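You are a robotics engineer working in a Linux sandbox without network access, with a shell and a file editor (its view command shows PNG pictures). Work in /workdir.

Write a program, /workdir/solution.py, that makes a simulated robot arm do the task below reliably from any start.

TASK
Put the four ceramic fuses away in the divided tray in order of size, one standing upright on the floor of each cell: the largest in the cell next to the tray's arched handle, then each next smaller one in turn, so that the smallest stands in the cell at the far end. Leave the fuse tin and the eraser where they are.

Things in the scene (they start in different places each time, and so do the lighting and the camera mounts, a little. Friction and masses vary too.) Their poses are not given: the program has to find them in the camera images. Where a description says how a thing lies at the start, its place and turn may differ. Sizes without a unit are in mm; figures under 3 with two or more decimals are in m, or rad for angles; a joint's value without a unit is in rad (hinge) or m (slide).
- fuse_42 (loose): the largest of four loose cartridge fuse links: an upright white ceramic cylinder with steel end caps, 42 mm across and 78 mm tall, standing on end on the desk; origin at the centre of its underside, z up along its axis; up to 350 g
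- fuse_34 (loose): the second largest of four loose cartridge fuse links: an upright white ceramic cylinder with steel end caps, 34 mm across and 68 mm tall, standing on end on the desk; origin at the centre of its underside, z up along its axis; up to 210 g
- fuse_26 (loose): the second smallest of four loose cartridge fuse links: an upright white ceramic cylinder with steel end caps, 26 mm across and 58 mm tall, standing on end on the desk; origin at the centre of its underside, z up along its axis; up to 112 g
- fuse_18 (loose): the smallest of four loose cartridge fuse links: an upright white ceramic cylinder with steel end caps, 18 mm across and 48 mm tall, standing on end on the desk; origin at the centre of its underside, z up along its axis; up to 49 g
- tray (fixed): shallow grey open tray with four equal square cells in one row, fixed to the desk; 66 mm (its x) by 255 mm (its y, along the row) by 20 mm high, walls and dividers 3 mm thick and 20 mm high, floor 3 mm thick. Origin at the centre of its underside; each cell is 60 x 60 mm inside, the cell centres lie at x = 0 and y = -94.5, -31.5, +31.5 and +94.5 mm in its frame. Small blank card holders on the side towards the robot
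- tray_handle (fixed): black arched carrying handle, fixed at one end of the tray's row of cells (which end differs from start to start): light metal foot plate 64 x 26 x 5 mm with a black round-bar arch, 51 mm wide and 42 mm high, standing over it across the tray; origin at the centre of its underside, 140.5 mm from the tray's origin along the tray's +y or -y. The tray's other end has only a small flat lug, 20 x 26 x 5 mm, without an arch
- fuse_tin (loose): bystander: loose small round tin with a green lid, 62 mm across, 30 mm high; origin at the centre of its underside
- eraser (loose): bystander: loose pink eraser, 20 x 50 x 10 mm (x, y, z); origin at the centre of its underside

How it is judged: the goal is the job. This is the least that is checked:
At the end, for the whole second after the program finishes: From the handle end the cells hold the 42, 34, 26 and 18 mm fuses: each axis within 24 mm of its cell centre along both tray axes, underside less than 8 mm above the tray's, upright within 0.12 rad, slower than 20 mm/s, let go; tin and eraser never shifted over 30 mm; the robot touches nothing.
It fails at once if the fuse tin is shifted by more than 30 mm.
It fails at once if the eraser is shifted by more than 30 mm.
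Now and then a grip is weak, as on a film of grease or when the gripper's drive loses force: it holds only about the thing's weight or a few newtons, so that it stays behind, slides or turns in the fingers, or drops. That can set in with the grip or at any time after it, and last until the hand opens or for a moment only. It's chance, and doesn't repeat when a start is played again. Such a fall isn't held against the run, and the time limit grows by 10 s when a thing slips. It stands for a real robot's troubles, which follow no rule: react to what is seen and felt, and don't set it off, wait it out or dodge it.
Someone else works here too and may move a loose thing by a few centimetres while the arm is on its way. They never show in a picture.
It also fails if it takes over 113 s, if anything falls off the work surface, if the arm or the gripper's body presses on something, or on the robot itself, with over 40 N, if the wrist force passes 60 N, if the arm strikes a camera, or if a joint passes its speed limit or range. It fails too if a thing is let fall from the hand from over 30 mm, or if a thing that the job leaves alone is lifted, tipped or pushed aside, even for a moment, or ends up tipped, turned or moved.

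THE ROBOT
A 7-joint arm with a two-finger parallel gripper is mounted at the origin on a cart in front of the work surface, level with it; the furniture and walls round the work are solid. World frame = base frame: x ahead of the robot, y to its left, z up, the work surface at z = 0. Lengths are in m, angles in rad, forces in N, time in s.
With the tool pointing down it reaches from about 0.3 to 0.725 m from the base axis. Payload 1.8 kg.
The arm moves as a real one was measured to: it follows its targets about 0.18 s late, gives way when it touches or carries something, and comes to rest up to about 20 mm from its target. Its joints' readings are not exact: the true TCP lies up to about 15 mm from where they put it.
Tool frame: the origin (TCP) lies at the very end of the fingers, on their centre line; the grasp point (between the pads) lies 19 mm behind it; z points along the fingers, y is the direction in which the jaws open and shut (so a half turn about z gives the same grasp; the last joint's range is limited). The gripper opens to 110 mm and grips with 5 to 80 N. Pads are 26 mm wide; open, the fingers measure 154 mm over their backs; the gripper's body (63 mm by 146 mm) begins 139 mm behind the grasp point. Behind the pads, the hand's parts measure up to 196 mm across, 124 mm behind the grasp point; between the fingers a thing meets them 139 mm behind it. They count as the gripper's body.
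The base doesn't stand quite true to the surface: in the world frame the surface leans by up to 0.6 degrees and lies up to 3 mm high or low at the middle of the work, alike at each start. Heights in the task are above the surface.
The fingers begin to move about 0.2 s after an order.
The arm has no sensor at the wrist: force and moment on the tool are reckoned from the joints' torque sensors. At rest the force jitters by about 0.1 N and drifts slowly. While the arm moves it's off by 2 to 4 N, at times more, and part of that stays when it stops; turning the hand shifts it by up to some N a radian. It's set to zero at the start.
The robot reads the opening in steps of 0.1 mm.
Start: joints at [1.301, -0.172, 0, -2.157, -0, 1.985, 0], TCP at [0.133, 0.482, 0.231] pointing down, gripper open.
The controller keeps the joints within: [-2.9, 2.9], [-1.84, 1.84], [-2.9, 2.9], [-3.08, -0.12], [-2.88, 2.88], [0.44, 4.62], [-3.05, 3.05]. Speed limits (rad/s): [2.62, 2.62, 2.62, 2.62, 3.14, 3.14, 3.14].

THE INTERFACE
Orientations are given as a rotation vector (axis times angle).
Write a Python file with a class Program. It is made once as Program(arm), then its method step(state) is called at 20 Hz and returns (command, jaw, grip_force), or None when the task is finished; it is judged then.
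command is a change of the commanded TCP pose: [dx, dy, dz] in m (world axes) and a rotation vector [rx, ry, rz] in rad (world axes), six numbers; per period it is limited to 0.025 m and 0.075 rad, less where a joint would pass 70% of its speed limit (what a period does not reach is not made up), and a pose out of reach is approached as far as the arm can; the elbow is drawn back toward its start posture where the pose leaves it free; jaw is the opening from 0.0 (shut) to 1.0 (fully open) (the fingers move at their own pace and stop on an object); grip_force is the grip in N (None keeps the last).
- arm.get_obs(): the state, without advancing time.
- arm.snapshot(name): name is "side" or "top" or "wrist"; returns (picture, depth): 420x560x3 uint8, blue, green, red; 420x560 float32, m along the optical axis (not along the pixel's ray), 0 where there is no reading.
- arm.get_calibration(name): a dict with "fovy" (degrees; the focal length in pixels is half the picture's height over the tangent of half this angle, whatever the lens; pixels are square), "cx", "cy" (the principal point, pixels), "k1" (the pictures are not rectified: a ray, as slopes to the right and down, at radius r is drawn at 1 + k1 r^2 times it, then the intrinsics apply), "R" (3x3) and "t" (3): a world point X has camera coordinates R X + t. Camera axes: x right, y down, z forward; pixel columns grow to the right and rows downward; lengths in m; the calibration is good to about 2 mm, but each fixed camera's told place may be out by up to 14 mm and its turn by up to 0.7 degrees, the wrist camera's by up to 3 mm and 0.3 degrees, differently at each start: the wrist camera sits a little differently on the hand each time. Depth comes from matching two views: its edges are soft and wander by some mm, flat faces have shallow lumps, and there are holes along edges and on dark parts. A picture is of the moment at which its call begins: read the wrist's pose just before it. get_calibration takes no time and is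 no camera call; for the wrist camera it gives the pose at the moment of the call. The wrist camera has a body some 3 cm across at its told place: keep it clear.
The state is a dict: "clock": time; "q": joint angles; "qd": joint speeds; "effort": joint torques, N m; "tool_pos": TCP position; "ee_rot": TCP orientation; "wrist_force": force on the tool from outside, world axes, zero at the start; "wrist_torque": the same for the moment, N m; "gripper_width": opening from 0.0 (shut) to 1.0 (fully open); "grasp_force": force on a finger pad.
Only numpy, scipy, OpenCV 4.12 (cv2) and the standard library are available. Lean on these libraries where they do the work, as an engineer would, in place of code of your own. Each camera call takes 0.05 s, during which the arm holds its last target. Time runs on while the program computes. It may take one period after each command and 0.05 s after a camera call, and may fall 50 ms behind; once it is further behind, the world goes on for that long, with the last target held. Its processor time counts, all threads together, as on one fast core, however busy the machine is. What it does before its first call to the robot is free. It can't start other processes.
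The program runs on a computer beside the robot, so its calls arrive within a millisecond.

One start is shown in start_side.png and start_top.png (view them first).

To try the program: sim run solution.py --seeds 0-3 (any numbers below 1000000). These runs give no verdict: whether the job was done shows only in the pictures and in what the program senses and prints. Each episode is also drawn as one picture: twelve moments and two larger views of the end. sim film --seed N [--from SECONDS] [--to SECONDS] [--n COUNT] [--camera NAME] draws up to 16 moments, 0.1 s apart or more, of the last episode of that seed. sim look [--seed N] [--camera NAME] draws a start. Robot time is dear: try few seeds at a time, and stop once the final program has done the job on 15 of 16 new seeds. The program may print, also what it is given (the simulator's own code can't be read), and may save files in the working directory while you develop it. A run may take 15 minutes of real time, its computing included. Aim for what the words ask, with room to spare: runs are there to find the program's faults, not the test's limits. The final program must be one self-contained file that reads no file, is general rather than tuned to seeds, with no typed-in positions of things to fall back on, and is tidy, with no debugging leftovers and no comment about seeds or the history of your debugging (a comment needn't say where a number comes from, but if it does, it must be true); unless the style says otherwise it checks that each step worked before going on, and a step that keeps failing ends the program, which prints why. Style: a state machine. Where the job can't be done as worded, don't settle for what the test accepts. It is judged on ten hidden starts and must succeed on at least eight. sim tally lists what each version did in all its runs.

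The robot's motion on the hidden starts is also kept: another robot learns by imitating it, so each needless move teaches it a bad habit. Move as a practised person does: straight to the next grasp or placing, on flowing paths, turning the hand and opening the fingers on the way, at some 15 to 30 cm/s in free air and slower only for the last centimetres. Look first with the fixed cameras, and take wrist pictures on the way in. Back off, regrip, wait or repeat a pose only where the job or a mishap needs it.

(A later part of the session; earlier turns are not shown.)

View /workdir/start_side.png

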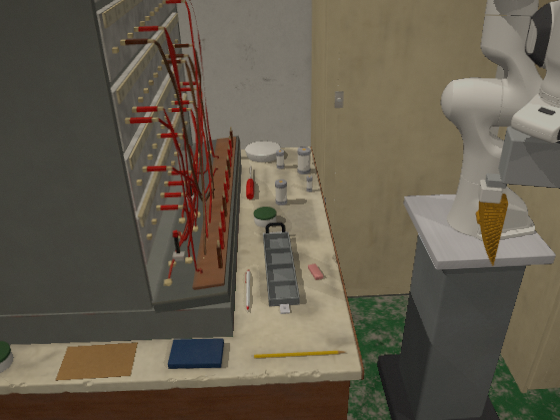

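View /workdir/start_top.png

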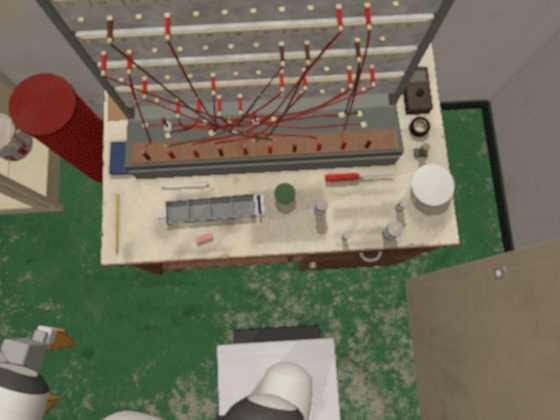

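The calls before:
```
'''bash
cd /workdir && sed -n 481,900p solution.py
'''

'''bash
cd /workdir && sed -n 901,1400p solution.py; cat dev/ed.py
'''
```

```text
        self.overview[self.overview < 0.007] = 0
        furniture = cv2.dilate(np.where(self.overview > TALL, self.overview + 0.01, 0), disc(2))
        self.overview = np.maximum(self.overview, furniture)
        self.close_up = np.full(MAP_SHAPE, -np.inf, np.float32)
        self.registered = False     # whether the top camera's error has been taken out
        self.tray_seen_at = -np.inf
        self.layers = {}

    def spot_fuses(self, view):
        """The fuses are lone peaks of the height picture, told apart by their heights."""
        height = np.where(view.valid, view.height, 0).astype(np.float32)
        smooth = cv2.GaussianBlur(cv2.morphologyEx(height, cv2.MORPH_CLOSE, disc(1)), (0, 0), 0.8)
        peaks = (smooth == cv2.dilate(smooth, disc(4))) & (smooth > 0.036) & (smooth < TALL)
        peaks &= (view.points[..., 0] > MAP_ORIGIN[0]) & (np.linalg.norm(view.points, axis=-1) < MAX_REACH)
        found = []
        for row, column in np.argwhere(peaks):
            window = np.s_[max(row - 16, 0):row + 17, max(column - 16, 0):column + 17]
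            points, peak = view.points[window], smooth[row, column]
            away = np.linalg.norm(points[..., :2] - view.points[row, column, :2], axis=-1)
            top = points[(away < 0.6 * peak) & (abs(height[window] - peak) < 0.006)]
            if len(top) < 5:
                continue
            middle = np.median(top[:, :2], axis=0).astype(float)
            away = np.linalg.norm(points[..., :2] - middle, axis=-1)
            around = height[window][(away > 0.4 * peak) & (away < 0.4 * peak + 0.01)]
            if (around > peak - 0.01).mean() < 0.2 and all(norm(middle - other) > 0.02 for _, other in found):
                found.append((np.median(top[:, 2]), middle))
        for fuse in self.fuses:
            errors = [abs(top + 0.0015 - fuse.length) for top, _ in found]
            if errors and min(errors) < 0.007:
                fuse.centre = np.r_[found.pop(int(np.argmin(errors)))[1], fuse.length / 2]
            else:
                fuse.lost = True

    def spot_tray(self, view):
        self.tray = Tray.match(self.overview, np.radians(np.arange(-90, 90, 3)))
        if self.tray is None or not self.tray.refine(view.points[view.valid], lowest=0.007):
            raise Failure("the top camera does not show the tray")
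        ahead, behind = (self.tray.arch_height(self.overview, end) for end in (1, -1))
        if abs(ahead - behind) < 0.01:
            raise Failure("cannot tell at which end of the tray the handle is")
        if behind > ahead:
            self.tray.angle += np.pi

    def register(self, share):
        """Once the wrist camera has seen most of the tray, shift the top camera's map to fit."""
        if grown(np.isfinite(self.close_up), 2)[map_index(self.tray.wall_points())].mean() < share:
            return
        allowed = np.zeros(MAP_SHAPE, np.uint8)
        allowed[map_index(self.tray.origin)] = 1
        tray = Tray.match(self.close_up, self.tray.angle + np.radians([-1.5, 0, 1.5]), grown(allowed, 15))
        if tray is None:
            return
        shift = tray.origin - self.tray.origin
        cells = np.rint(shift / CELL).astype(int)
        self.overview, self.desk = (ndimage.shift(grid, cells, order=0) for grid in (self.overview, self.desk))
        for fuse in self.fuses:
            if fuse.seen_at is None:
                fuse.centre[:2] += shift
        self.tray, self.registered = tray, True

    def update(self, view, clock, held):
        """Take in a levelled wrist view."""
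        loose = [fuse for fuse in self.fuses if fuse is not held]
        for fuse in loose:
            self.track_standing(view, fuse, clock, loose)
        others = view.valid & (view.height > -0.01) & (view.height < TALL)
        for fuse in loose:
            if fuse.standing and not fuse.lost:
                others &= surface_distance(view.points, fuse, fuse.centre, fuse.axis) > 0.006
        for fuse in loose:
            if (fuse.lost or not fuse.standing) and fuse.seen_at != clock:
                self.track_lying(view, fuse, clock, others)
            if not fuse.lost and fuse.seen_at != clock:
                self.check_presence(view, fuse)
        fresh = rasterise(view.points[others & (view.step < 0.015)])
        self.close_up = np.where(np.isfinite(fresh), fresh, self.close_up)
        for fuse in loose:
            if not fuse.lost and fuse.seen_at is not None:
                self.close_up[footprint(fuse, 2)] = 0
        if not self.registered:
            self.register(0.85 if held is None else 0.65)
        if self.registered and self.tray.refine(view.points[others & (view.step < 0.025)], lowest=0.012):
            self.tray_seen_at = clock
        self.layers = {}

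    def track_standing(self, view, fuse, clock, loose):
        neighbours = [other for other in loose if other is not fuse and other.seen_at and not other.fallen]
        found = [centre for centre, whole in view.find_standing(fuse) if whole or (
            not fuse.fallen and norm(centre - fuse.centre) < 0.06
            and all(norm((centre - other.centre)[:2]) > fuse.radius + other.radius for other in neighbours))]
        if not found:
            return
        centre = min(found, key=lambda centre: norm(centre - fuse.centre))
        dot = view.shows_dot(fuse, centre, UP) if fuse.fallen else True
        if dot is not None:
            fuse.centre, fuse.axis = centre, UP if dot else -UP
            fuse.seen_at, fuse.lost, fuse.misses = clock, False, 0
            fuse.fallen, fuse.ends_known = not dot, True

    def track_lying(self, view, fuse, clock, others):
        """Look among the points that stand out from the first map and from the tray's walls."""
        mask = others & (view.height > 0.008) & (view.step < 0.02)
        points = view.points[mask]
        background = cv2.dilate(self.overview, disc(2))[map_index(points)]
        over_tray = (abs(self.tray.to_local(points)) < [0.5 * PITCH + 0.012, 2 * PITCH + 0.003]).all(1)
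        background[over_tray] = np.where(self.tray.wall_distance(points[over_tray]) < 0.005, WALL_HEIGHT - 0.003, 0)
        background[grown(self.overview > TALL, 4)[map_index(points)]] = TALL
        wanted = fuse.lost or np.linalg.norm(points - fuse.centre, axis=1) < 0.1
        mask[mask] = (points[:, 2] > background + 0.005) & wanted
        found = view.find_lying(fuse, cv2.morphologyEx(mask.astype(np.uint8), cv2.MORPH_OPEN, disc(1)))
        if found is not None and self.overview[map_index(found[0])] < TALL:
            centre, axis = found
            if fuse.lost or abs(axis @ fuse.axis) < 0.8:
                fuse.ends_known = False
            fuse.centre, fuse.axis = centre, axis if axis @ fuse.axis >= 0 else -axis
            fuse.seen_at, fuse.lost, fuse.fallen, fuse.misses = clock, False, True, 0
        for outward in (fuse.axis, -fuse.axis):
            dot = None if fuse.lost or fuse.ends_known else view.shows_dot(fuse, fuse.centre, outward)
            if dot is not None:
                fuse.axis, fuse.ends_known = outward if dot else -outward, True

    def check_presence(self, view, fuse):
        """A fuse is lost when the camera keeps seeing through the place where it should be."""
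        crest = fuse.centre + UP * (fuse.length / 2 - 0.003 if fuse.standing else 0)
        if fuse.seen_at is not None and view.depth_behind(crest)[0] > 0.005:
            fuse.misses += 1
            if fuse.misses >= 3:
                fuse.lost = fuse.fallen = True

    def in_its_cell(self, fuse):
        offset = self.tray.to_local(fuse.centre) - self.tray.to_local(self.tray.cell(fuse.cell))
        return (not fuse.lost and fuse.upright and abs(offset).max() < 0.022
                and fuse.centre[2] - fuse.length / 2 < FLOOR_HEIGHT + 0.004)

    def obstacles(self, without):
        """Height maps of all but one fuse, with everything widened by 0, 1, 2 ... cells."""
        if without not in self.layers:
            known = np.isfinite(self.close_up) & (self.overview < TALL)
            grid = np.where(known, self.close_up, self.overview)
            grid[grid < 0.004] = 0
            walls = map_index(self.tray.wall_points())
            grid[walls] = np.maximum(grid[walls], WALL_HEIGHT)
            grid[map_index(self.tray.arch_points(1))] = HANDLE_HEIGHT
            for fuse in self.fuses:
                if fuse is not without:
                    under = footprint(fuse, 0)
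                    grid[under] = np.maximum(grid[under], fuse.centre[2] + fuse.half_height)
            layers = [grid]
            for i in range(len(CLEARANCE_COST) - 1):
                layers.append(cv2.dilate(layers[-1], np.ones((3, 3)) if i % 2 else disc(1)))
            self.layers[without] = np.array(layers)
        return self.layers[without]

    def clearance_cost(self, pose, opening, without):
        """What it costs that the hand, lowered to this pose, comes near other things."""
        points, air = hand_points(opening)
        points = pose.pos + points @ hand_rotation(pose.yaw, pose.pitch).T
        rows, columns = map_index(points)
        overlap = (self.obstacles(without)[:, rows, columns] - points[:, 2] + air).max(1)
        if overlap[0] > 0:
            return 2 * CLEARANCE_COST[0] + 2000 * overlap[0] if overlap[0] < 0.005 else np.inf
        return CLEARANCE_COST[(overlap <= 0).sum() - 1]

    def free_spots(self, fuse, near):
        """Bare patches of desk, away from its edge, on which the fuse could stand; the nearest first."""
        bare = (self.obstacles(fuse)[0] == 0) & ~grown(self.desk == 0, 8)
        corners = self.tray.to_world(PITCH * np.array([[-0.5, -2], [0.5, -2], [0.5, 2], [-0.5, 2]]))
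        bare = cv2.fillConvexPoly(bare.astype(np.uint8), np.int32(np.c_[map_index(corners)[::-1]]), 0)
        room = cv2.distanceTransform(bare, cv2.DIST_L2, 5) * CELL
        spots = np.vstack([near[:2], MAP_ORIGIN + 4 * CELL * np.argwhere(room[::4, ::4])])
        spots = spots[(room[map_index(spots)] > fuse.radius + 0.012) & (np.linalg.norm(spots, axis=1) < MAX_REACH - 0.08)]
        chosen = []
        while len(spots):
            chosen.append(spots[np.linalg.norm(spots - near[:2], axis=1).argmin()])
            spots = spots[np.linalg.norm(spots - chosen[-1], axis=1) > 0.035]
        return chosen


class Servo:
    """Moves a smooth reference pose and trims the commands so that the hand follows it."""

    def __init__(self, state):
        self.command_pos = np.array(state["tool_pos"], float)
        self.command_rot = Rotation.from_rotvec(state["ee_rot"])
        yaw, pitch, _ = self.command_rot.as_euler("ZYX")
        self.plan = np.r_[self.command_pos[:2], LEVER * yaw, LEVER * pitch]    # all but the height
        self.z = self.command_pos[2]
        self.plan_speed, self.z_speed = np.zeros(4), 0.0
        self.history = deque(maxlen=10)
        self.expected = np.r_[self.plan, self.z]
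        self.error, self.offset, self.trim = np.zeros((3, 6))
        self.clock = state["clock"]

    @property
    def pose(self):
        return Pose(np.r_[self.plan[:2], self.z], *(self.plan[2:] / LEVER))

    def measure(self, state, trimming):
        """Compare the hand's pose with where the reference was a lag ago."""
        elapsed, self.clock = state["clock"] - self.clock, state["clock"]
        self.history.append(np.r_[self.clock, self.plan, self.z])
        times, *tracks = np.array(self.history).T
        delayed = np.array([np.interp(self.clock - 0.13, times, track) for track in tracks])
        self.expected += (delayed - self.expected) * elapsed / (elapsed + 0.06)
        rot = Rotation.from_matrix(hand_rotation(*(self.expected[2:4] / LEVER)))
        self.error = np.r_[self.expected[[0, 1, 4]] - state["tool_pos"],
                           (rot * Rotation.from_rotvec(state["ee_rot"]).inv()).as_rotvec()]
        if trimming:
            ahead = np.r_[self.plan, self.z] - self.expected
            calm = 1 / (1 + (np.array([norm(ahead[:2]), ahead[4], norm(ahead[2:4])]) / 0.015) ** 2)
            gain = np.repeat([2.5, 2.5, 1.5] * calm, [2, 1, 3]) * min(elapsed, 0.1)
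            limit = np.repeat([0.1, 0.3], 3)
            self.offset = np.clip(self.offset + gain * self.error, -limit, limit)
            self.trim = self.offset + 0.4 * np.clip(self.error, -limit, limit)

    def give_way(self, state):
        """Stop, and take the reference back to where the hand is."""
        self.plan[:2], self.z = state["tool_pos"][:2], state["tool_pos"][2]
        self.plan_speed, self.z_speed = np.zeros(4), 0.0
        self.expected = np.r_[self.plan, self.z]
        self.history.clear()
        self.offset[:3] = self.trim[:3] = np.clip(self.offset[:3], [-0.01, -0.01, 0], 0.01)

    def advance(self, plan_speed, z_speed, dt):
        self.plan_speed += capped(plan_speed - self.plan_speed, 1.6 * ACCEL * dt)
        self.z_speed += np.clip(z_speed - self.z_speed, -1.6 * ACCEL * dt, 1.6 * ACCEL * dt)
        self.plan = self.plan + self.plan_speed * dt
        self.z += self.z_speed * dt

    def command(self):
        pose = self.pose
        # Shoulder and elbow lag more than the base, so outward and upward motion is given a lead.
        outward = pose.pos[:2] / norm(pose.pos[:2])
        lead = 0.05 * np.r_[outward * (outward @ self.plan_speed[:2]), self.z_speed]
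        move = capped(pose.pos + lead + self.trim[:3] - self.command_pos, 0.0248)
        rot = Rotation.from_rotvec(self.trim[3:]) * Rotation.from_matrix(hand_rotation(pose.yaw, pose.pitch))
        turn = capped((rot * self.command_rot.inv()).as_rotvec(), 0.074)
        self.command_pos += move
        self.command_rot = Rotation.from_rotvec(turn) * self.command_rot
        return np.r_[move, turn]


def braking_speed(distance):
    """The speed from which the reference comes softly to rest within a distance."""
    return np.sqrt(2 * ACCEL * distance + 0.09 ** 2) - 0.09


class Program:
    def __init__(self, arm):
        self.arm = arm
        self.top, self.wrist = Camera(arm, "top", 1), Camera(arm, "wrist", 2)
        self.now = arm.get_obs()
        self.servo = Servo(self.now)
        self.scene = None
        self.desk_z = 0.0               # the desk's height under the hand, in the arm's frame
        self.jaw_centre = 0.0           # where the wrist camera puts the middle of the jaws
        self.opening = MAX_OPENING
        self.fuse = self.grasp = self.place = self.route = None
        self.held = None                # centre and axis of the held fuse in the tool frame
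        self.gripped_top = None         # where its top was when it was gripped
        self.slid = 0.0                 # how far the top has moved from there
        self.slack_since = None         # since when the pads' force has been low
        self.rescuing = False           # whether it is being set down because the grip is failing
        self.awkward = self.planned_cost = 0.0      # of the grasp, and of its clearance when planned
        self.below = False              # whether the hand is on its last way down
        self.force_base = np.zeros(3)
        self.next_look, self.looked, self.dt = np.inf, False, PERIOD
        self.velocity = None
        self.state, self.since = self.survey, self.now["clock"]

    def step(self, state):
        self.now = state
        self.servo.measure(state, trimming=self.state not in (self.grip, self.lower, self.release, self.back_off))
        self.velocity = (np.zeros(4), 0.0)
        try:
            if self.clock > TIME_LIMIT:
                raise Failure("out of time")
            self.looked = self.clock >= self.next_look
            if self.looked:
                self.look()
            # A picture costs a period; its share of the way is spread over two commands.
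            self.dt = PERIOD * (1.5 if self.looked or self.clock + PERIOD >= self.next_look else 1)
            self.watch_for_bumps()
            self.state()
        except Failure as reason:
            print(f"Stopped: {reason}.")
            return None
        if self.state is None:
            return None
        self.servo.advance(*self.velocity, self.dt)
        return self.servo.command(), min(self.opening / MAX_OPENING, 1.0), self.fuse.grip_force

    # What the robot senses.

    @property
    def clock(self):
        return self.now["clock"]

    @property
    def elapsed(self):
        return self.clock - self.since

    @property
    def width(self):
        return self.now["gripper_width"] * MAX_OPENING

    @property
    def hand(self):
        """The TCP's place and the tool's rotation, as measured."""
        return self.now["tool_pos"] - UP * self.desk_z, Rotation.from_rotvec(self.now["ee_rot"]).as_matrix()

    @property
    def reference(self):
        pose = self.servo.pose
        return pose._replace(pos=pose.pos - UP * self.desk_z)

    def tool_points(self, view):
        rot = self.hand[1]
        return cv2.transform(view.points, np.c_[rot.T, -rot.T @ self.now["tool_pos"] - [0, self.jaw_centre, 0]])

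    def look(self):
        """Take a wrist picture and bring the held fuse and the scene up to date."""
        self.next_look = self.clock + (0.14 if self.state == self.lift or self.slid > 0.002 else 0.19)
        view = self.wrist.look()
        local = self.tool_points(view)
        x, y, z = abs(local[..., 0]), abs(local[..., 1]), local[..., 2]
        beyond = y - self.width / 2
        own = (x < 0.018) & (z < 0.003) & (beyond > -0.002) & (beyond < 0.01 - 0.5 * z)
        own |= view.depth < 0.13
        if self.held is not None:
            self.watch_held(local[view.valid])
            own |= surface_distance(local, self.fuse, *self.held) < 0.006
        view.hide(own & view.valid)
        if view.level(band=0.0015):
            self.desk_z = float(view.desk_z(self.now["tool_pos"]))
            self.scene.update(view, self.clock, self.fuse if self.held is not None else None)

    def watch_held(self, points):
        """Follow the top face of the held fuse, which shows how it slides or turns in the fingers."""
        fuse, (centre, axis) = self.fuse, self.held
        if axis[2] > -0.4:
            return
        points = points[abs(points[:, 1]) < 0.5 * fuse.radius]
        along, radial = cylinder_coordinates(points, centre, axis)
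        near = (radial < fuse.radius + 0.01) & (along < fuse.length / 2 + 0.015) & (along > -fuse.length / 2)
        if near.sum() < 20:
            return
        face = points[near & (along > np.percentile(along[near], 90) - 0.4 * fuse.radius)]
        dx, dz, x, z = cv2.fitLine(np.float32(face[:, ::2]), cv2.DIST_WELSCH, 0.001, 1e-4, 1e-2).ravel()
        normal = np.array([dz, 0, -dx], float) * np.sign(dz * axis[0] - dx * axis[2])
        face = points[near & (abs((points - [x, 0, z]) @ normal) < 0.0015)]
        if len(face) < 15 or normal @ axis < 0.9 or not 1.4 < np.ptp(face[:, ::2] @ [dx, dz]) / fuse.radius < 2.6:
            return
        top = face.mean(0) * [1, 0, 1]
        if self.gripped_top is None:
            self.gripped_top = top
        self.slid = norm(top - self.gripped_top)
        if self.slid > 0.003 and normal @ axis < np.cos(0.1) and normal[2] < -0.85:
            axis = normal
        self.held = (top - axis * fuse.length / 2, axis)

    def centre_jaws(self):
        """Measure the wrist camera's sideways error against the inner faces of the fingers."""
        view = self.wrist.look()
        x, y, z = self.tool_points(view)[view.valid].T
        inner = (abs(x) < 0.008) & (z > -0.1) & (z < -0.02) & (abs(abs(y) - self.width / 2) < 0.006)
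        if min((inner & (y > 0)).sum(), (inner & (y < 0)).sum()) > 30:
            self.jaw_centre = (np.median(y[inner & (y > 0)]) + np.median(y[inner & (y < 0)])) / 2

    # Planning.

    @property
    def across(self):
        """The hand's yaw at which the jaws open across the tray's row."""
        return np.pi / 2 + wrapped(2 * self.scene.tray.angle) / 2

    def grasp_pose(self, fuse, grasp):
        pos = fuse.centre + grasp.along * fuse.axis + grasp.rise * UP
        pos = pos - self.jaw_centre * hand_rotation(grasp.yaw, grasp.pitch)[:, 1]
        return Pose(pos, grasp.yaw, grasp.pitch)

    def grasp_cost(self, fuse, grasp):
        return self.scene.clearance_cost(self.grasp_pose(fuse, grasp), 2 * fuse.radius + grasp.gap, self.fuse)

    def standing_grasps(self, fuse):
        """Grasps from above, with a cost for awkwardness; a leaning hand can tip an upturned fuse."""
        along = (max(0.024, fuse.length - 0.042) - fuse.length / 2) * fuse.axis[2]
        turns = [(yaw, 0.6 * abs(yaw - self.across)) for yaw in self.across + np.radians(np.arange(-150, 46, 7.5))]
        if norm(self.reference.pos[:2] - fuse.centre[:2]) < ALIGNED:
            turns.append((self.reference.yaw, -1))
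        leans = [(0, 0)] if fuse.upright else [(np.pi / 4, 0), (-np.pi / 4, 0), (0, ONLY_MOVES)]
        for (yaw, askew), (pitch, idle), (gap, narrow) in product(turns, leans, ((0.036, 0), (0.022, 0.7))):
            yield Grasp(along if pitch == 0 else -0.1 * fuse.length, 0, yaw, pitch, gap), askew + idle + narrow

    def lying_grasps(self, fuse):
        """Grasps with the hand leaning towards the fuse's top; enough lean lets it be stood up."""
        bearing = np.arctan2(fuse.centre[1], fuse.centre[0])
        heading = np.arctan2(fuse.axis[1], fuse.axis[0])
        depths, gaps = ((0.012, 0), (0.005, 1)), ((0.03, 0), (0.02, 0.5), (0.012, 1.5))
        for side, lean in product((1, -1), np.radians([45, 35, 55, 20, 0])):
            yaw = bearing + wrapped(heading - bearing + (side < 0) * np.pi)
            off_axis = np.pi / 2 - np.arcsin(fuse.axis[2]) - lean
            if off_axis < MAX_LEAN:
                awkward, shares = 0.5 * abs(lean - off_axis), ((0.2, 0), (0.32, 0.5), (0.1, 1))
            else:
                awkward, shares = ONLY_MOVES + lean, ((0, 0), (0.25, 0.5), (-0.25, 0.5))
            for (share, off_centre), (depth, shallow), (gap, narrow) in product(shares, depths, gaps):
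                along = share * fuse.length
                lowest = 0.002 + 0.013 * np.sin(lean) - (fuse.centre + along * fuse.axis)[2]
                rise = max(-depth * np.cos(lean), lowest)
                grasp = Grasp(along + rise * np.tan(lean), rise, yaw, side * lean, gap)
                yield grasp, awkward + off_centre + shallow + narrow

    def grasps(self, fuse):
        return self.standing_grasps(fuse) if fuse.standing else self.lying_grasps(fuse)

    def plan_grasp(self, current=None):
        """Take the cheapest grasp within reach; the current one is kept unless clearly beaten."""
        fuse, yaw = self.fuse, (current or self.reference).yaw
```

```text
        options = [(awkward + self.grasp_cost(fuse, grasp) + 0.4 * abs(grasp.yaw - yaw), awkward, grasp)
                   for grasp, awkward in self.grasps(fuse)]
        if current:
            options.append((self.awkward + self.grasp_cost(fuse, current) - 1, self.awkward, current))
        out_of_reach = set()
        for cost, awkward, grasp in sorted(options):
            if np.isfinite(cost) and (grasp.yaw, grasp.pitch) not in out_of_reach:
                if grasp is current or self.can_reach(self.grasp_pose(fuse, grasp)):
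                    self.grasp, self.awkward, self.planned_cost = grasp, awkward, self.grasp_cost(fuse, grasp)
                    return
                out_of_reach.add((grasp.yaw, grasp.pitch))
        raise Failure(f"there is no room to grasp {fuse.name}")

    def place_pose(self, place):
        """The hand's pose that sets the held fuse down."""
        centre, axis = self.held
        pitch = -np.arctan2(axis[0], -axis[2])          # at this pitch the fuse is upright
        pitch = np.clip(pitch - place.tipped * np.copysign(np.pi / 2, pitch), -MAX_LEAN - 0.05, MAX_LEAN + 0.05)
        rot = hand_rotation(place.yaw, pitch)
        spot, height = place.spot, half_height(self.fuse, rot @ axis)
        if spot is None:
            spot, height = self.scene.tray.cell(self.fuse.cell), height + FLOOR_HEIGHT
        return Pose(np.r_[spot, height] - rot @ (centre + [0, self.jaw_centre, 0]), place.yaw, pitch)

    def spots(self, soonest):
        """The fuse's cell if it can be stood there as it is held, then bare desk to regrip it on."""
        fuse, scene = self.fuse, self.scene
        off_axis = np.arccos(-self.held[1][2])
        cell = scene.tray.cell(fuse.cell)
        stop = self.servo.plan[:2] + 0.17 * self.servo.plan_speed[:2]
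        taken = any(other is not fuse and norm(other.centre[:2] - cell) < 0.045 for other in scene.fuses)
        if off_axis < MAX_LEAN + 0.05 and not taken and not (soonest and norm(cell - stop) > 0.1):
            yield None, 0
        if soonest and fuse.upright and norm(stop - fuse.centre[:2]) < 0.03:
            yield fuse.centre[:2], 0
        for tipped in range(3):
            if abs(off_axis - tipped * np.pi / 2) < MAX_LEAN + 0.05:
                for spot in scene.free_spots(fuse, stop)[:30]:
                    yield spot, tipped

    def plan_place(self, soonest=False):
        start, opening = self.reference, 2 * self.fuse.radius + 0.018
        for spot, tipped in self.spots(soonest):
            options = []
            for yaw in np.r_[start.yaw, self.across + np.radians(np.arange(-195, 46, 15))]:
                pose = self.place_pose(Place(spot, yaw, tipped))
                cost = 0.4 * abs(yaw - start.yaw) + self.scene.clearance_cost(
                    pose._replace(pos=pose.pos + 0.003 * UP), opening, self.fuse)
                if spot is None:
                    cost += 0.6 * abs(yaw - self.across)
                elif tipped == 1:       # along the desk, where the hand has room to lean
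                    cost += 2 * abs(np.sin(yaw - self.across))
                options.append((cost, yaw, pose))
            for cost, yaw, pose in sorted(options, key=lambda option: option[0]):
                if cost < (4 if spot is None and abs(pose.pitch) > 0.15 else 10) and self.can_reach(pose):
                    if not tipped or self.can_tip_from(pose):
                        self.place = Place(spot, yaw, tipped)
                        return
        raise Failure(f"there is no room to set {self.fuse.name} down")

    def can_tip_from(self, pose):
        """Whether the held fuse, set down with this pose, could then be taken with a leaning hand."""
        rot = hand_rotation(pose.yaw, pose.pitch)
        fuse = copy(self.fuse)
        fuse.centre, fuse.axis = pose.pos + rot @ self.held[0], rot @ self.held[1]
        if self.scene.obstacles(self.fuse)[0][footprint(fuse, 3)].any():
            return False
        return any(awkward < 0.3 and self.grasp_cost(fuse, grasp) < 2 and self.can_reach(self.grasp_pose(fuse, grasp))
                   for grasp, awkward in self.grasps(fuse))

    def can_reach(self, goal):
        if abs(goal.pitch) < 0.15:
            return abs(goal.yaw - np.arctan2(goal.pos[1], goal.pos[0])) < 2.6
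        return rehearse(self.now["q"], self.reference, goal)

    # Moving.

    def fly(self, goal, entry, arch, opening, may_descend=True):
        """Head for a pose over whatever is in the way, passing the entry height only when aligned.

        Returns whether the hand is clear of the things around it.
        """
        servo, z = self.servo, self.reference.pos[2]
        way = np.r_[goal.pos[:2], LEVER * goal.yaw, LEVER * goal.pitch] - servo.plan
        length = max(norm(way), 1e-9)
        if length < ALIGNED:
            free, clear = length, True
            off = length + norm(servo.error[:2]) if may_descend else np.inf
            wanted = np.interp(off, [0.005, ALIGNED], [goal.pos[2], entry])
            if may_descend:
                wanted = max(goal.pos[2], min(wanted, z))
        else:
            stations = np.r_[np.arange(0, length, 0.015), length]
            path = servo.plan + np.outer(stations / length, way)
            radii = np.linalg.norm(path[:, :2], axis=1)
            least = np.minimum(radii[0] + 0.3 * stations, radii[-1] + 0.3 * (length - stations))
            path[:, :2] *= np.maximum(np.minimum(least, SWING_RADIUS) / radii, 1)[:, None]
            needed = self.flying_heights(path, opening)
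            blocked = np.flatnonzero(needed > z + 0.004)
            free = max(stations[blocked[0]] - 0.015, 0) if len(blocked) else length
            clear = needed[0] < z + 0.004
            wanted = max(needed.max(), entry + min(0.3 * length, max(arch, z - entry)))
            way = path[min(6, len(path) - 1)] - servo.plan
        way /= max(norm(way), 1e-9)
        speed = min(SPEED, braking_speed(free), TURN_SPEED * LEVER / max(norm(way[2:]), 1e-9))
        speed /= max(1, norm(servo.error[:3]) / 0.014) ** 2     # wait for a hand that falls behind
        climb = min(CLIMB_SPEED, braking_speed(abs(wanted - z)))
        if wanted < z:
            climb = min(climb, 0.02 + (2.8 if abs(goal.pitch) < 0.15 else 1.6) * max(z - goal.pos[2], 0))
        self.velocity = (way * speed, np.sign(wanted - z) * climb)
        self.below = length < 2 * ALIGNED and self.hand[0][2] < entry
        if not self.below:
            self.force_base = self.now["wrist_force"]
        return clear

    def fly_to_place(self):
        goal = self.place_pose(self.place)
        into_tray = self.place.spot is None
        entry = goal.pos[2] + (WALL_HEIGHT - FLOOR_HEIGHT) * into_tray + HEADROOM
        sighted = not into_tray or self.clock - self.scene.tray_seen_at < 2
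        self.fly(goal, entry, 0.02, 2 * self.fuse.radius, sighted)
        return goal

    def flying_heights(self, stations, opening):
        """The least height of the TCP at each station of a path."""
        points = hand_points(opening)[0]
        if self.held is not None:
            points = np.vstack([points, cylinder_points(self.fuse, *self.held)])
        points = points @ hand_rotation(*(stations[:, 2:].T / LEVER)).transpose(0, 2, 1)
        layers = self.scene.obstacles(self.fuse if self.held is not None else None)
        under = layers[4][map_index(points[..., :2] + stations[:, None, :2])]
        return np.minimum((under - points[..., 2]).max(1) + HEADROOM, 0.22)

    def arrived(self, goal, tolerance):
        pose = self.reference
        return (norm(goal.pos - pose.pos) < tolerance and norm(self.servo.error[:3]) < tolerance + 0.002
                and abs(goal.yaw - pose.yaw) + abs(goal.pitch - pose.pitch) < 0.03)

    def pushed(self):
        """The change of the force on the tool since the hand was last in free air."""
        return self.now["wrist_force"] - self.force_base

    def enter(self, state):
        self.state, self.since = state, self.clock
        self.below &= state in (self.grip, self.lower)

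    def height_to_go(self):
        """The air under the held fuse at its place."""
        return self.hand[0][2] - self.place_pose(self.place).pos[2]

    def count_try(self):
        self.fuse.tries += 1
        if self.fuse.tries > MAX_TRIES:
            raise Failure(f"{self.fuse.name} is not in its cell after {MAX_TRIES} tries")

    def watch_for_bumps(self):
        if self.state == self.back_off or (self.held is not None and self.below and self.height_to_go() < 0.006):
            return
        hit = self.below and self.state != self.grip and self.pushed()[2] > BUMP_FORCE
        if hit or norm(self.now["wrist_force"]) > 2.5 * BUMP_FORCE:
            print("The hand has met something; backing off.")
            self.count_try()
            self.servo.give_way(self.now)
            self.enter(self.back_off)

    def let_go(self):
        """Leave the held fuse where it is and open the fingers a little."""
        pos, rot = self.hand
        centre, axis = self.held
        fuse = self.fuse
        fuse.centre, fuse.axis = pos + rot @ (centre + [0, self.jaw_centre, 0]), rot @ axis
        if fuse.axis[2] > 0.98:
            fuse.axis, fuse.fallen = UP, False
        fuse.misses = 0
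        self.held, self.slid, self.scene.layers = None, 0.0, {}
        self.opening = 2 * fuse.radius + 0.018
        self.enter(self.release)

    def keeps_hold(self):
        """React to a failing grip. False if the fuse has left the hand."""
        fuse = self.fuse
        if self.width < 0.9 * fuse.radius:
            print(f"Dropped {fuse.name}.")
            self.let_go()
            fuse.centre[2], fuse.axis = fuse.length / 2, UP
            fuse.lost = fuse.fallen = True
            return False
        if self.now["grasp_force"] > 0.4 * fuse.grip_force:
            self.slack_since = None
        elif self.slack_since is None:
            self.slack_since = self.clock
        slack = self.slack_since is not None and self.clock - self.slack_since > 0.08
        if self.state == self.lower or not (slack or self.slid > 0.004):
            return True
        pos, rot = self.hand
        centre, axis = self.held
        if self.looked and self.slid > 0.004 and (pos + rot @ centre)[2] - half_height(fuse, rot @ axis) < 0.004:
            print(f"The fingers slid off {fuse.name}; gripping again.")
            self.let_go()
            return False
        if not self.rescuing:
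            print(f"The grip on {fuse.name} is failing; setting it down.")
            self.rescuing = True
            self.plan_place(soonest=True)
            self.enter(self.carry)
        return True

    # The states.

    def survey(self):
        self.scene = Scene(self.top.look())
        self.centre_jaws()
        self.next_look = self.clock + 0.8
        self.choose()

    def choose(self):
        """Go for the largest fuse that is not yet in its cell."""
        waiting = [fuse for fuse in self.scene.fuses if not self.scene.in_its_cell(fuse)]
        if not waiting:
            self.enter(self.inspect)
            return
        in_tray = [f for f in waiting if not f.lost and norm(self.scene.tray.to_local(f.centre) / [0.05, 0.14]) < 1]
        self.fuse = fuse = ([f for f in waiting if f.lost] + in_tray + waiting)[0]
        if fuse.lost or not fuse.ends_known:
            self.begin_search()
            return
        self.plan_grasp()
        self.enter(self.reach)

    def reach(self):
        """Fly to the fuse and lower the open fingers round it, following it in the pictures."""
        fuse = self.fuse
        if fuse.lost or not fuse.ends_known:
            self.begin_search()
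            return
        if self.looked and not self.below and self.grasp_cost(fuse, self.grasp) > self.planned_cost + 1:
            self.plan_grasp(self.grasp)
        goal = self.grasp_pose(self.fuse, self.grasp)
        entry = fuse.centre[2] + fuse.half_height + 0.02
        fresh = fuse.seen_at is not None and self.clock - fuse.seen_at < (0.6 if fuse.upright else 4)
        opening = 2 * fuse.radius + self.grasp.gap
        if not self.scene.registered and fuse.seen_at is None:
            opening = MAX_OPENING
        if self.fly(goal, entry, 0.04, max(opening, self.opening), fresh or self.below):
            self.opening = opening
        off = self.hand[0] - goal.pos
        if fuse.standing:
            ready = self.arrived(goal, 0.003)
        else:       # the fingertips go down to the desk, and may touch it
            ready = self.arrived(goal, 0.005) and norm(off[:2]) < 0.003 and (
                off[2] < 0.001 or self.pushed()[2] > 5)
        if ready:
            self.count_try()
            self.opening = 0.0
            self.enter(self.grip)
        elif self.elapsed > 9 or (not (fresh or self.below) and norm(off[:2]) < 0.003):
            self.count_try()
            fuse.lost = fuse.fallen = True

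    def grip(self):
        """Close the fingers and check by their opening and force that they hold the fuse."""
        fuse = self.fuse
        goal = self.grasp_pose(self.fuse, self.grasp)
        self.fly(goal, goal.pos[2], 0, self.opening)
        self.next_look = self.clock + 0.1
        diameter = 2 * fuse.radius
        if 0.6 * diameter < self.width < diameter + 0.003 and self.now["grasp_force"] > 0.7 * fuse.grip_force:
            pos, rot = self.hand
            axis = rot.T @ fuse.axis * [1, 0, 1]
            self.held = (rot.T @ (fuse.centre - pos) * [1, 0, 1], axis / norm(axis))
            self.gripped_top, self.slid, self.slack_since, self.rescuing = None, 0.0, None, False
            self.next_look = self.clock
            self.plan_place()
            self.enter(self.lift)
        elif self.width < 0.5 * diameter or self.elapsed > 1.0:
            print(f"No firm hold on {fuse.name}; gripping again.")
            self.opening = diameter + self.grasp.gap
            self.enter(self.release)

    def lift(self):
        """Go straight up until a picture has shown that the fuse comes along."""
        if not self.keeps_hold() or self.rescuing:
            return
        self.fly_to_place()
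        start = self.grasp_pose(self.fuse, self.grasp).pos[2]
        if self.looked and self.hand[0][2] > start + 0.006:
            self.enter(self.carry)
        elif self.elapsed > 2:
            raise Failure(f"cannot lift {self.fuse.name}")
        else:
            least = braking_speed(max(start + 0.025 - self.reference.pos[2], 0))
            self.velocity = (np.zeros(4), max(self.velocity[1], least))

    def carry(self):
        """Fly the fuse to its place and bring it down to just above the floor."""
        if not self.keeps_hold():
            return
        if self.arrived(self.fly_to_place(), 0.006):
            self.enter(self.lower)
        elif self.elapsed > 12:
            raise Failure(f"cannot bring {self.fuse.name} to its place")

    def lower(self):
        """Go down slowly until the floor bears the fuse."""
        if not self.keeps_hold():
            return
        self.velocity = (np.zeros(4), -0.022)
        above = self.height_to_go()
        if above < 0.001 or (above < 0.006 and self.pushed()[2] > 4):
            self.let_go()
        elif self.elapsed > 2:
            raise Failure(f"{self.fuse.name} does not come down")

    def release(self):
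        if self.width > self.opening - 0.008:
            self.choose()
        elif self.elapsed > 2:
            raise Failure("the fingers do not open")

    def back_off(self):
        """Rise from whatever the hand has met, then plan afresh."""
        self.velocity = (np.zeros(4), 0.08)
        if self.elapsed > 0.5 and self.held is None:
            self.opening = max(self.opening, self.width)
            self.choose()
        elif self.elapsed > 0.5:
            self.plan_place()
            self.enter(self.carry)

    def begin_search(self):
        """Look where the fuse was last known to be, then along the desk."""
        desk = MAP_ORIGIN + CELL * np.argwhere((self.scene.desk > 0) & (self.scene.overview < TALL))
        x = np.median(desk[abs(desk[:, 1]) < 0.3, 0])
        low, high = desk[:, 1].min() + 0.12, desk[:, 1].max() - 0.16
        first = np.clip(self.fuse.centre[1] - 0.05, low, high)
        stops = [first] + sorted([low, high], key=lambda y: abs(y - first))
        self.route = [Pose(np.array([x, y, LOOKOUT_HEIGHT]), np.pi / 2, 0.0) for y in stops]
        self.enter(self.search)

    def end_on_lookout(self):
        """A pose from which the wrist camera sees an end face of the lying fuse past the fingers."""
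        fuse, options = self.fuse, []
        for outward in (fuse.axis, -fuse.axis):
            heading = np.arctan2(outward[1], outward[0])
            eye = fuse.centre[:2] + (0.15 + fuse.length / 2) * outward[:2] / norm(outward[:2])
            for yaw in wrapped(heading + np.radians([0, 90, -90]) - np.pi / 4) + np.pi / 4:
                pos = eye - CAMERA_OFFSET * np.array([np.cos(yaw), np.sin(yaw)])
                pose = Pose(np.r_[pos, 0.12], yaw, 0.0)
                if outward[2] > -0.05 and 0.33 < norm(pos) < 0.68 and abs(yaw - np.arctan2(pos[1], pos[0])) < 2.5:
                    cost = self.scene.clearance_cost(pose, MAX_OPENING, fuse)
                    options.append((cost + abs(yaw - self.reference.yaw), pose))
        return [pose for cost, pose in sorted(options, key=lambda o: o[0]) if np.isfinite(cost)][:3]

    def search(self):
        """Visit the lookouts until the fuse has been found and its top end is known."""
        fuse = self.fuse
        if not fuse.lost and fuse.ends_known:
            self.choose()
            return
        if not fuse.lost and self.state == self.search:
            self.route = self.end_on_lookout()
            self.enter(self.find_top)
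            return
        if not self.route:
            raise Failure(f"cannot find {fuse.name}" if fuse.lost else f"cannot see which end of {fuse.name} is its top")
        goal = self.route[0]
        if self.fly(goal, goal.pos[2], 0, MAX_OPENING):
            self.opening = MAX_OPENING
        if not self.arrived(goal, 0.01):
            self.since = self.clock
        elif self.elapsed > 0.4:
            self.route.pop(0)

    def find_top(self):
        if self.fuse.lost:
            self.begin_search()
        else:
            self.search()

    def inspect(self):
        """Rise over the tray and see that every fuse stands in its cell."""
        goal = Pose(np.r_[self.scene.tray.origin, 0.15], self.across, 0.0)
        if self.fly(goal, 0.15, 0, 0.07):
            self.opening = 0.07
        if not all(self.scene.in_its_cell(fuse) for fuse in self.scene.fuses):
            self.choose()
        elif self.arrived(goal, 0.01) and all(fuse.seen_at > self.since for fuse in self.scene.fuses):
            print("All four fuses stand in their cells.")
            self.state = None
        elif self.elapsed > 5:
            raise Failure("cannot see all four fuses in the tray")
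s=open('/workdir/solution.py').read()
def rep(a,b):
    global s
    assert s.count(a)==1,(s.count(a),a)
    s=s.replace(a,b)
def between(a,b,new):
    global s
    assert s.count(a)==1,(s.count(a),a)
    i=s.index(a);j=s.index(b,i) if b else len(s);s=s[:i]+new+s[j:]
def save(): open('/workdir/solution.py','w').write(s)
```

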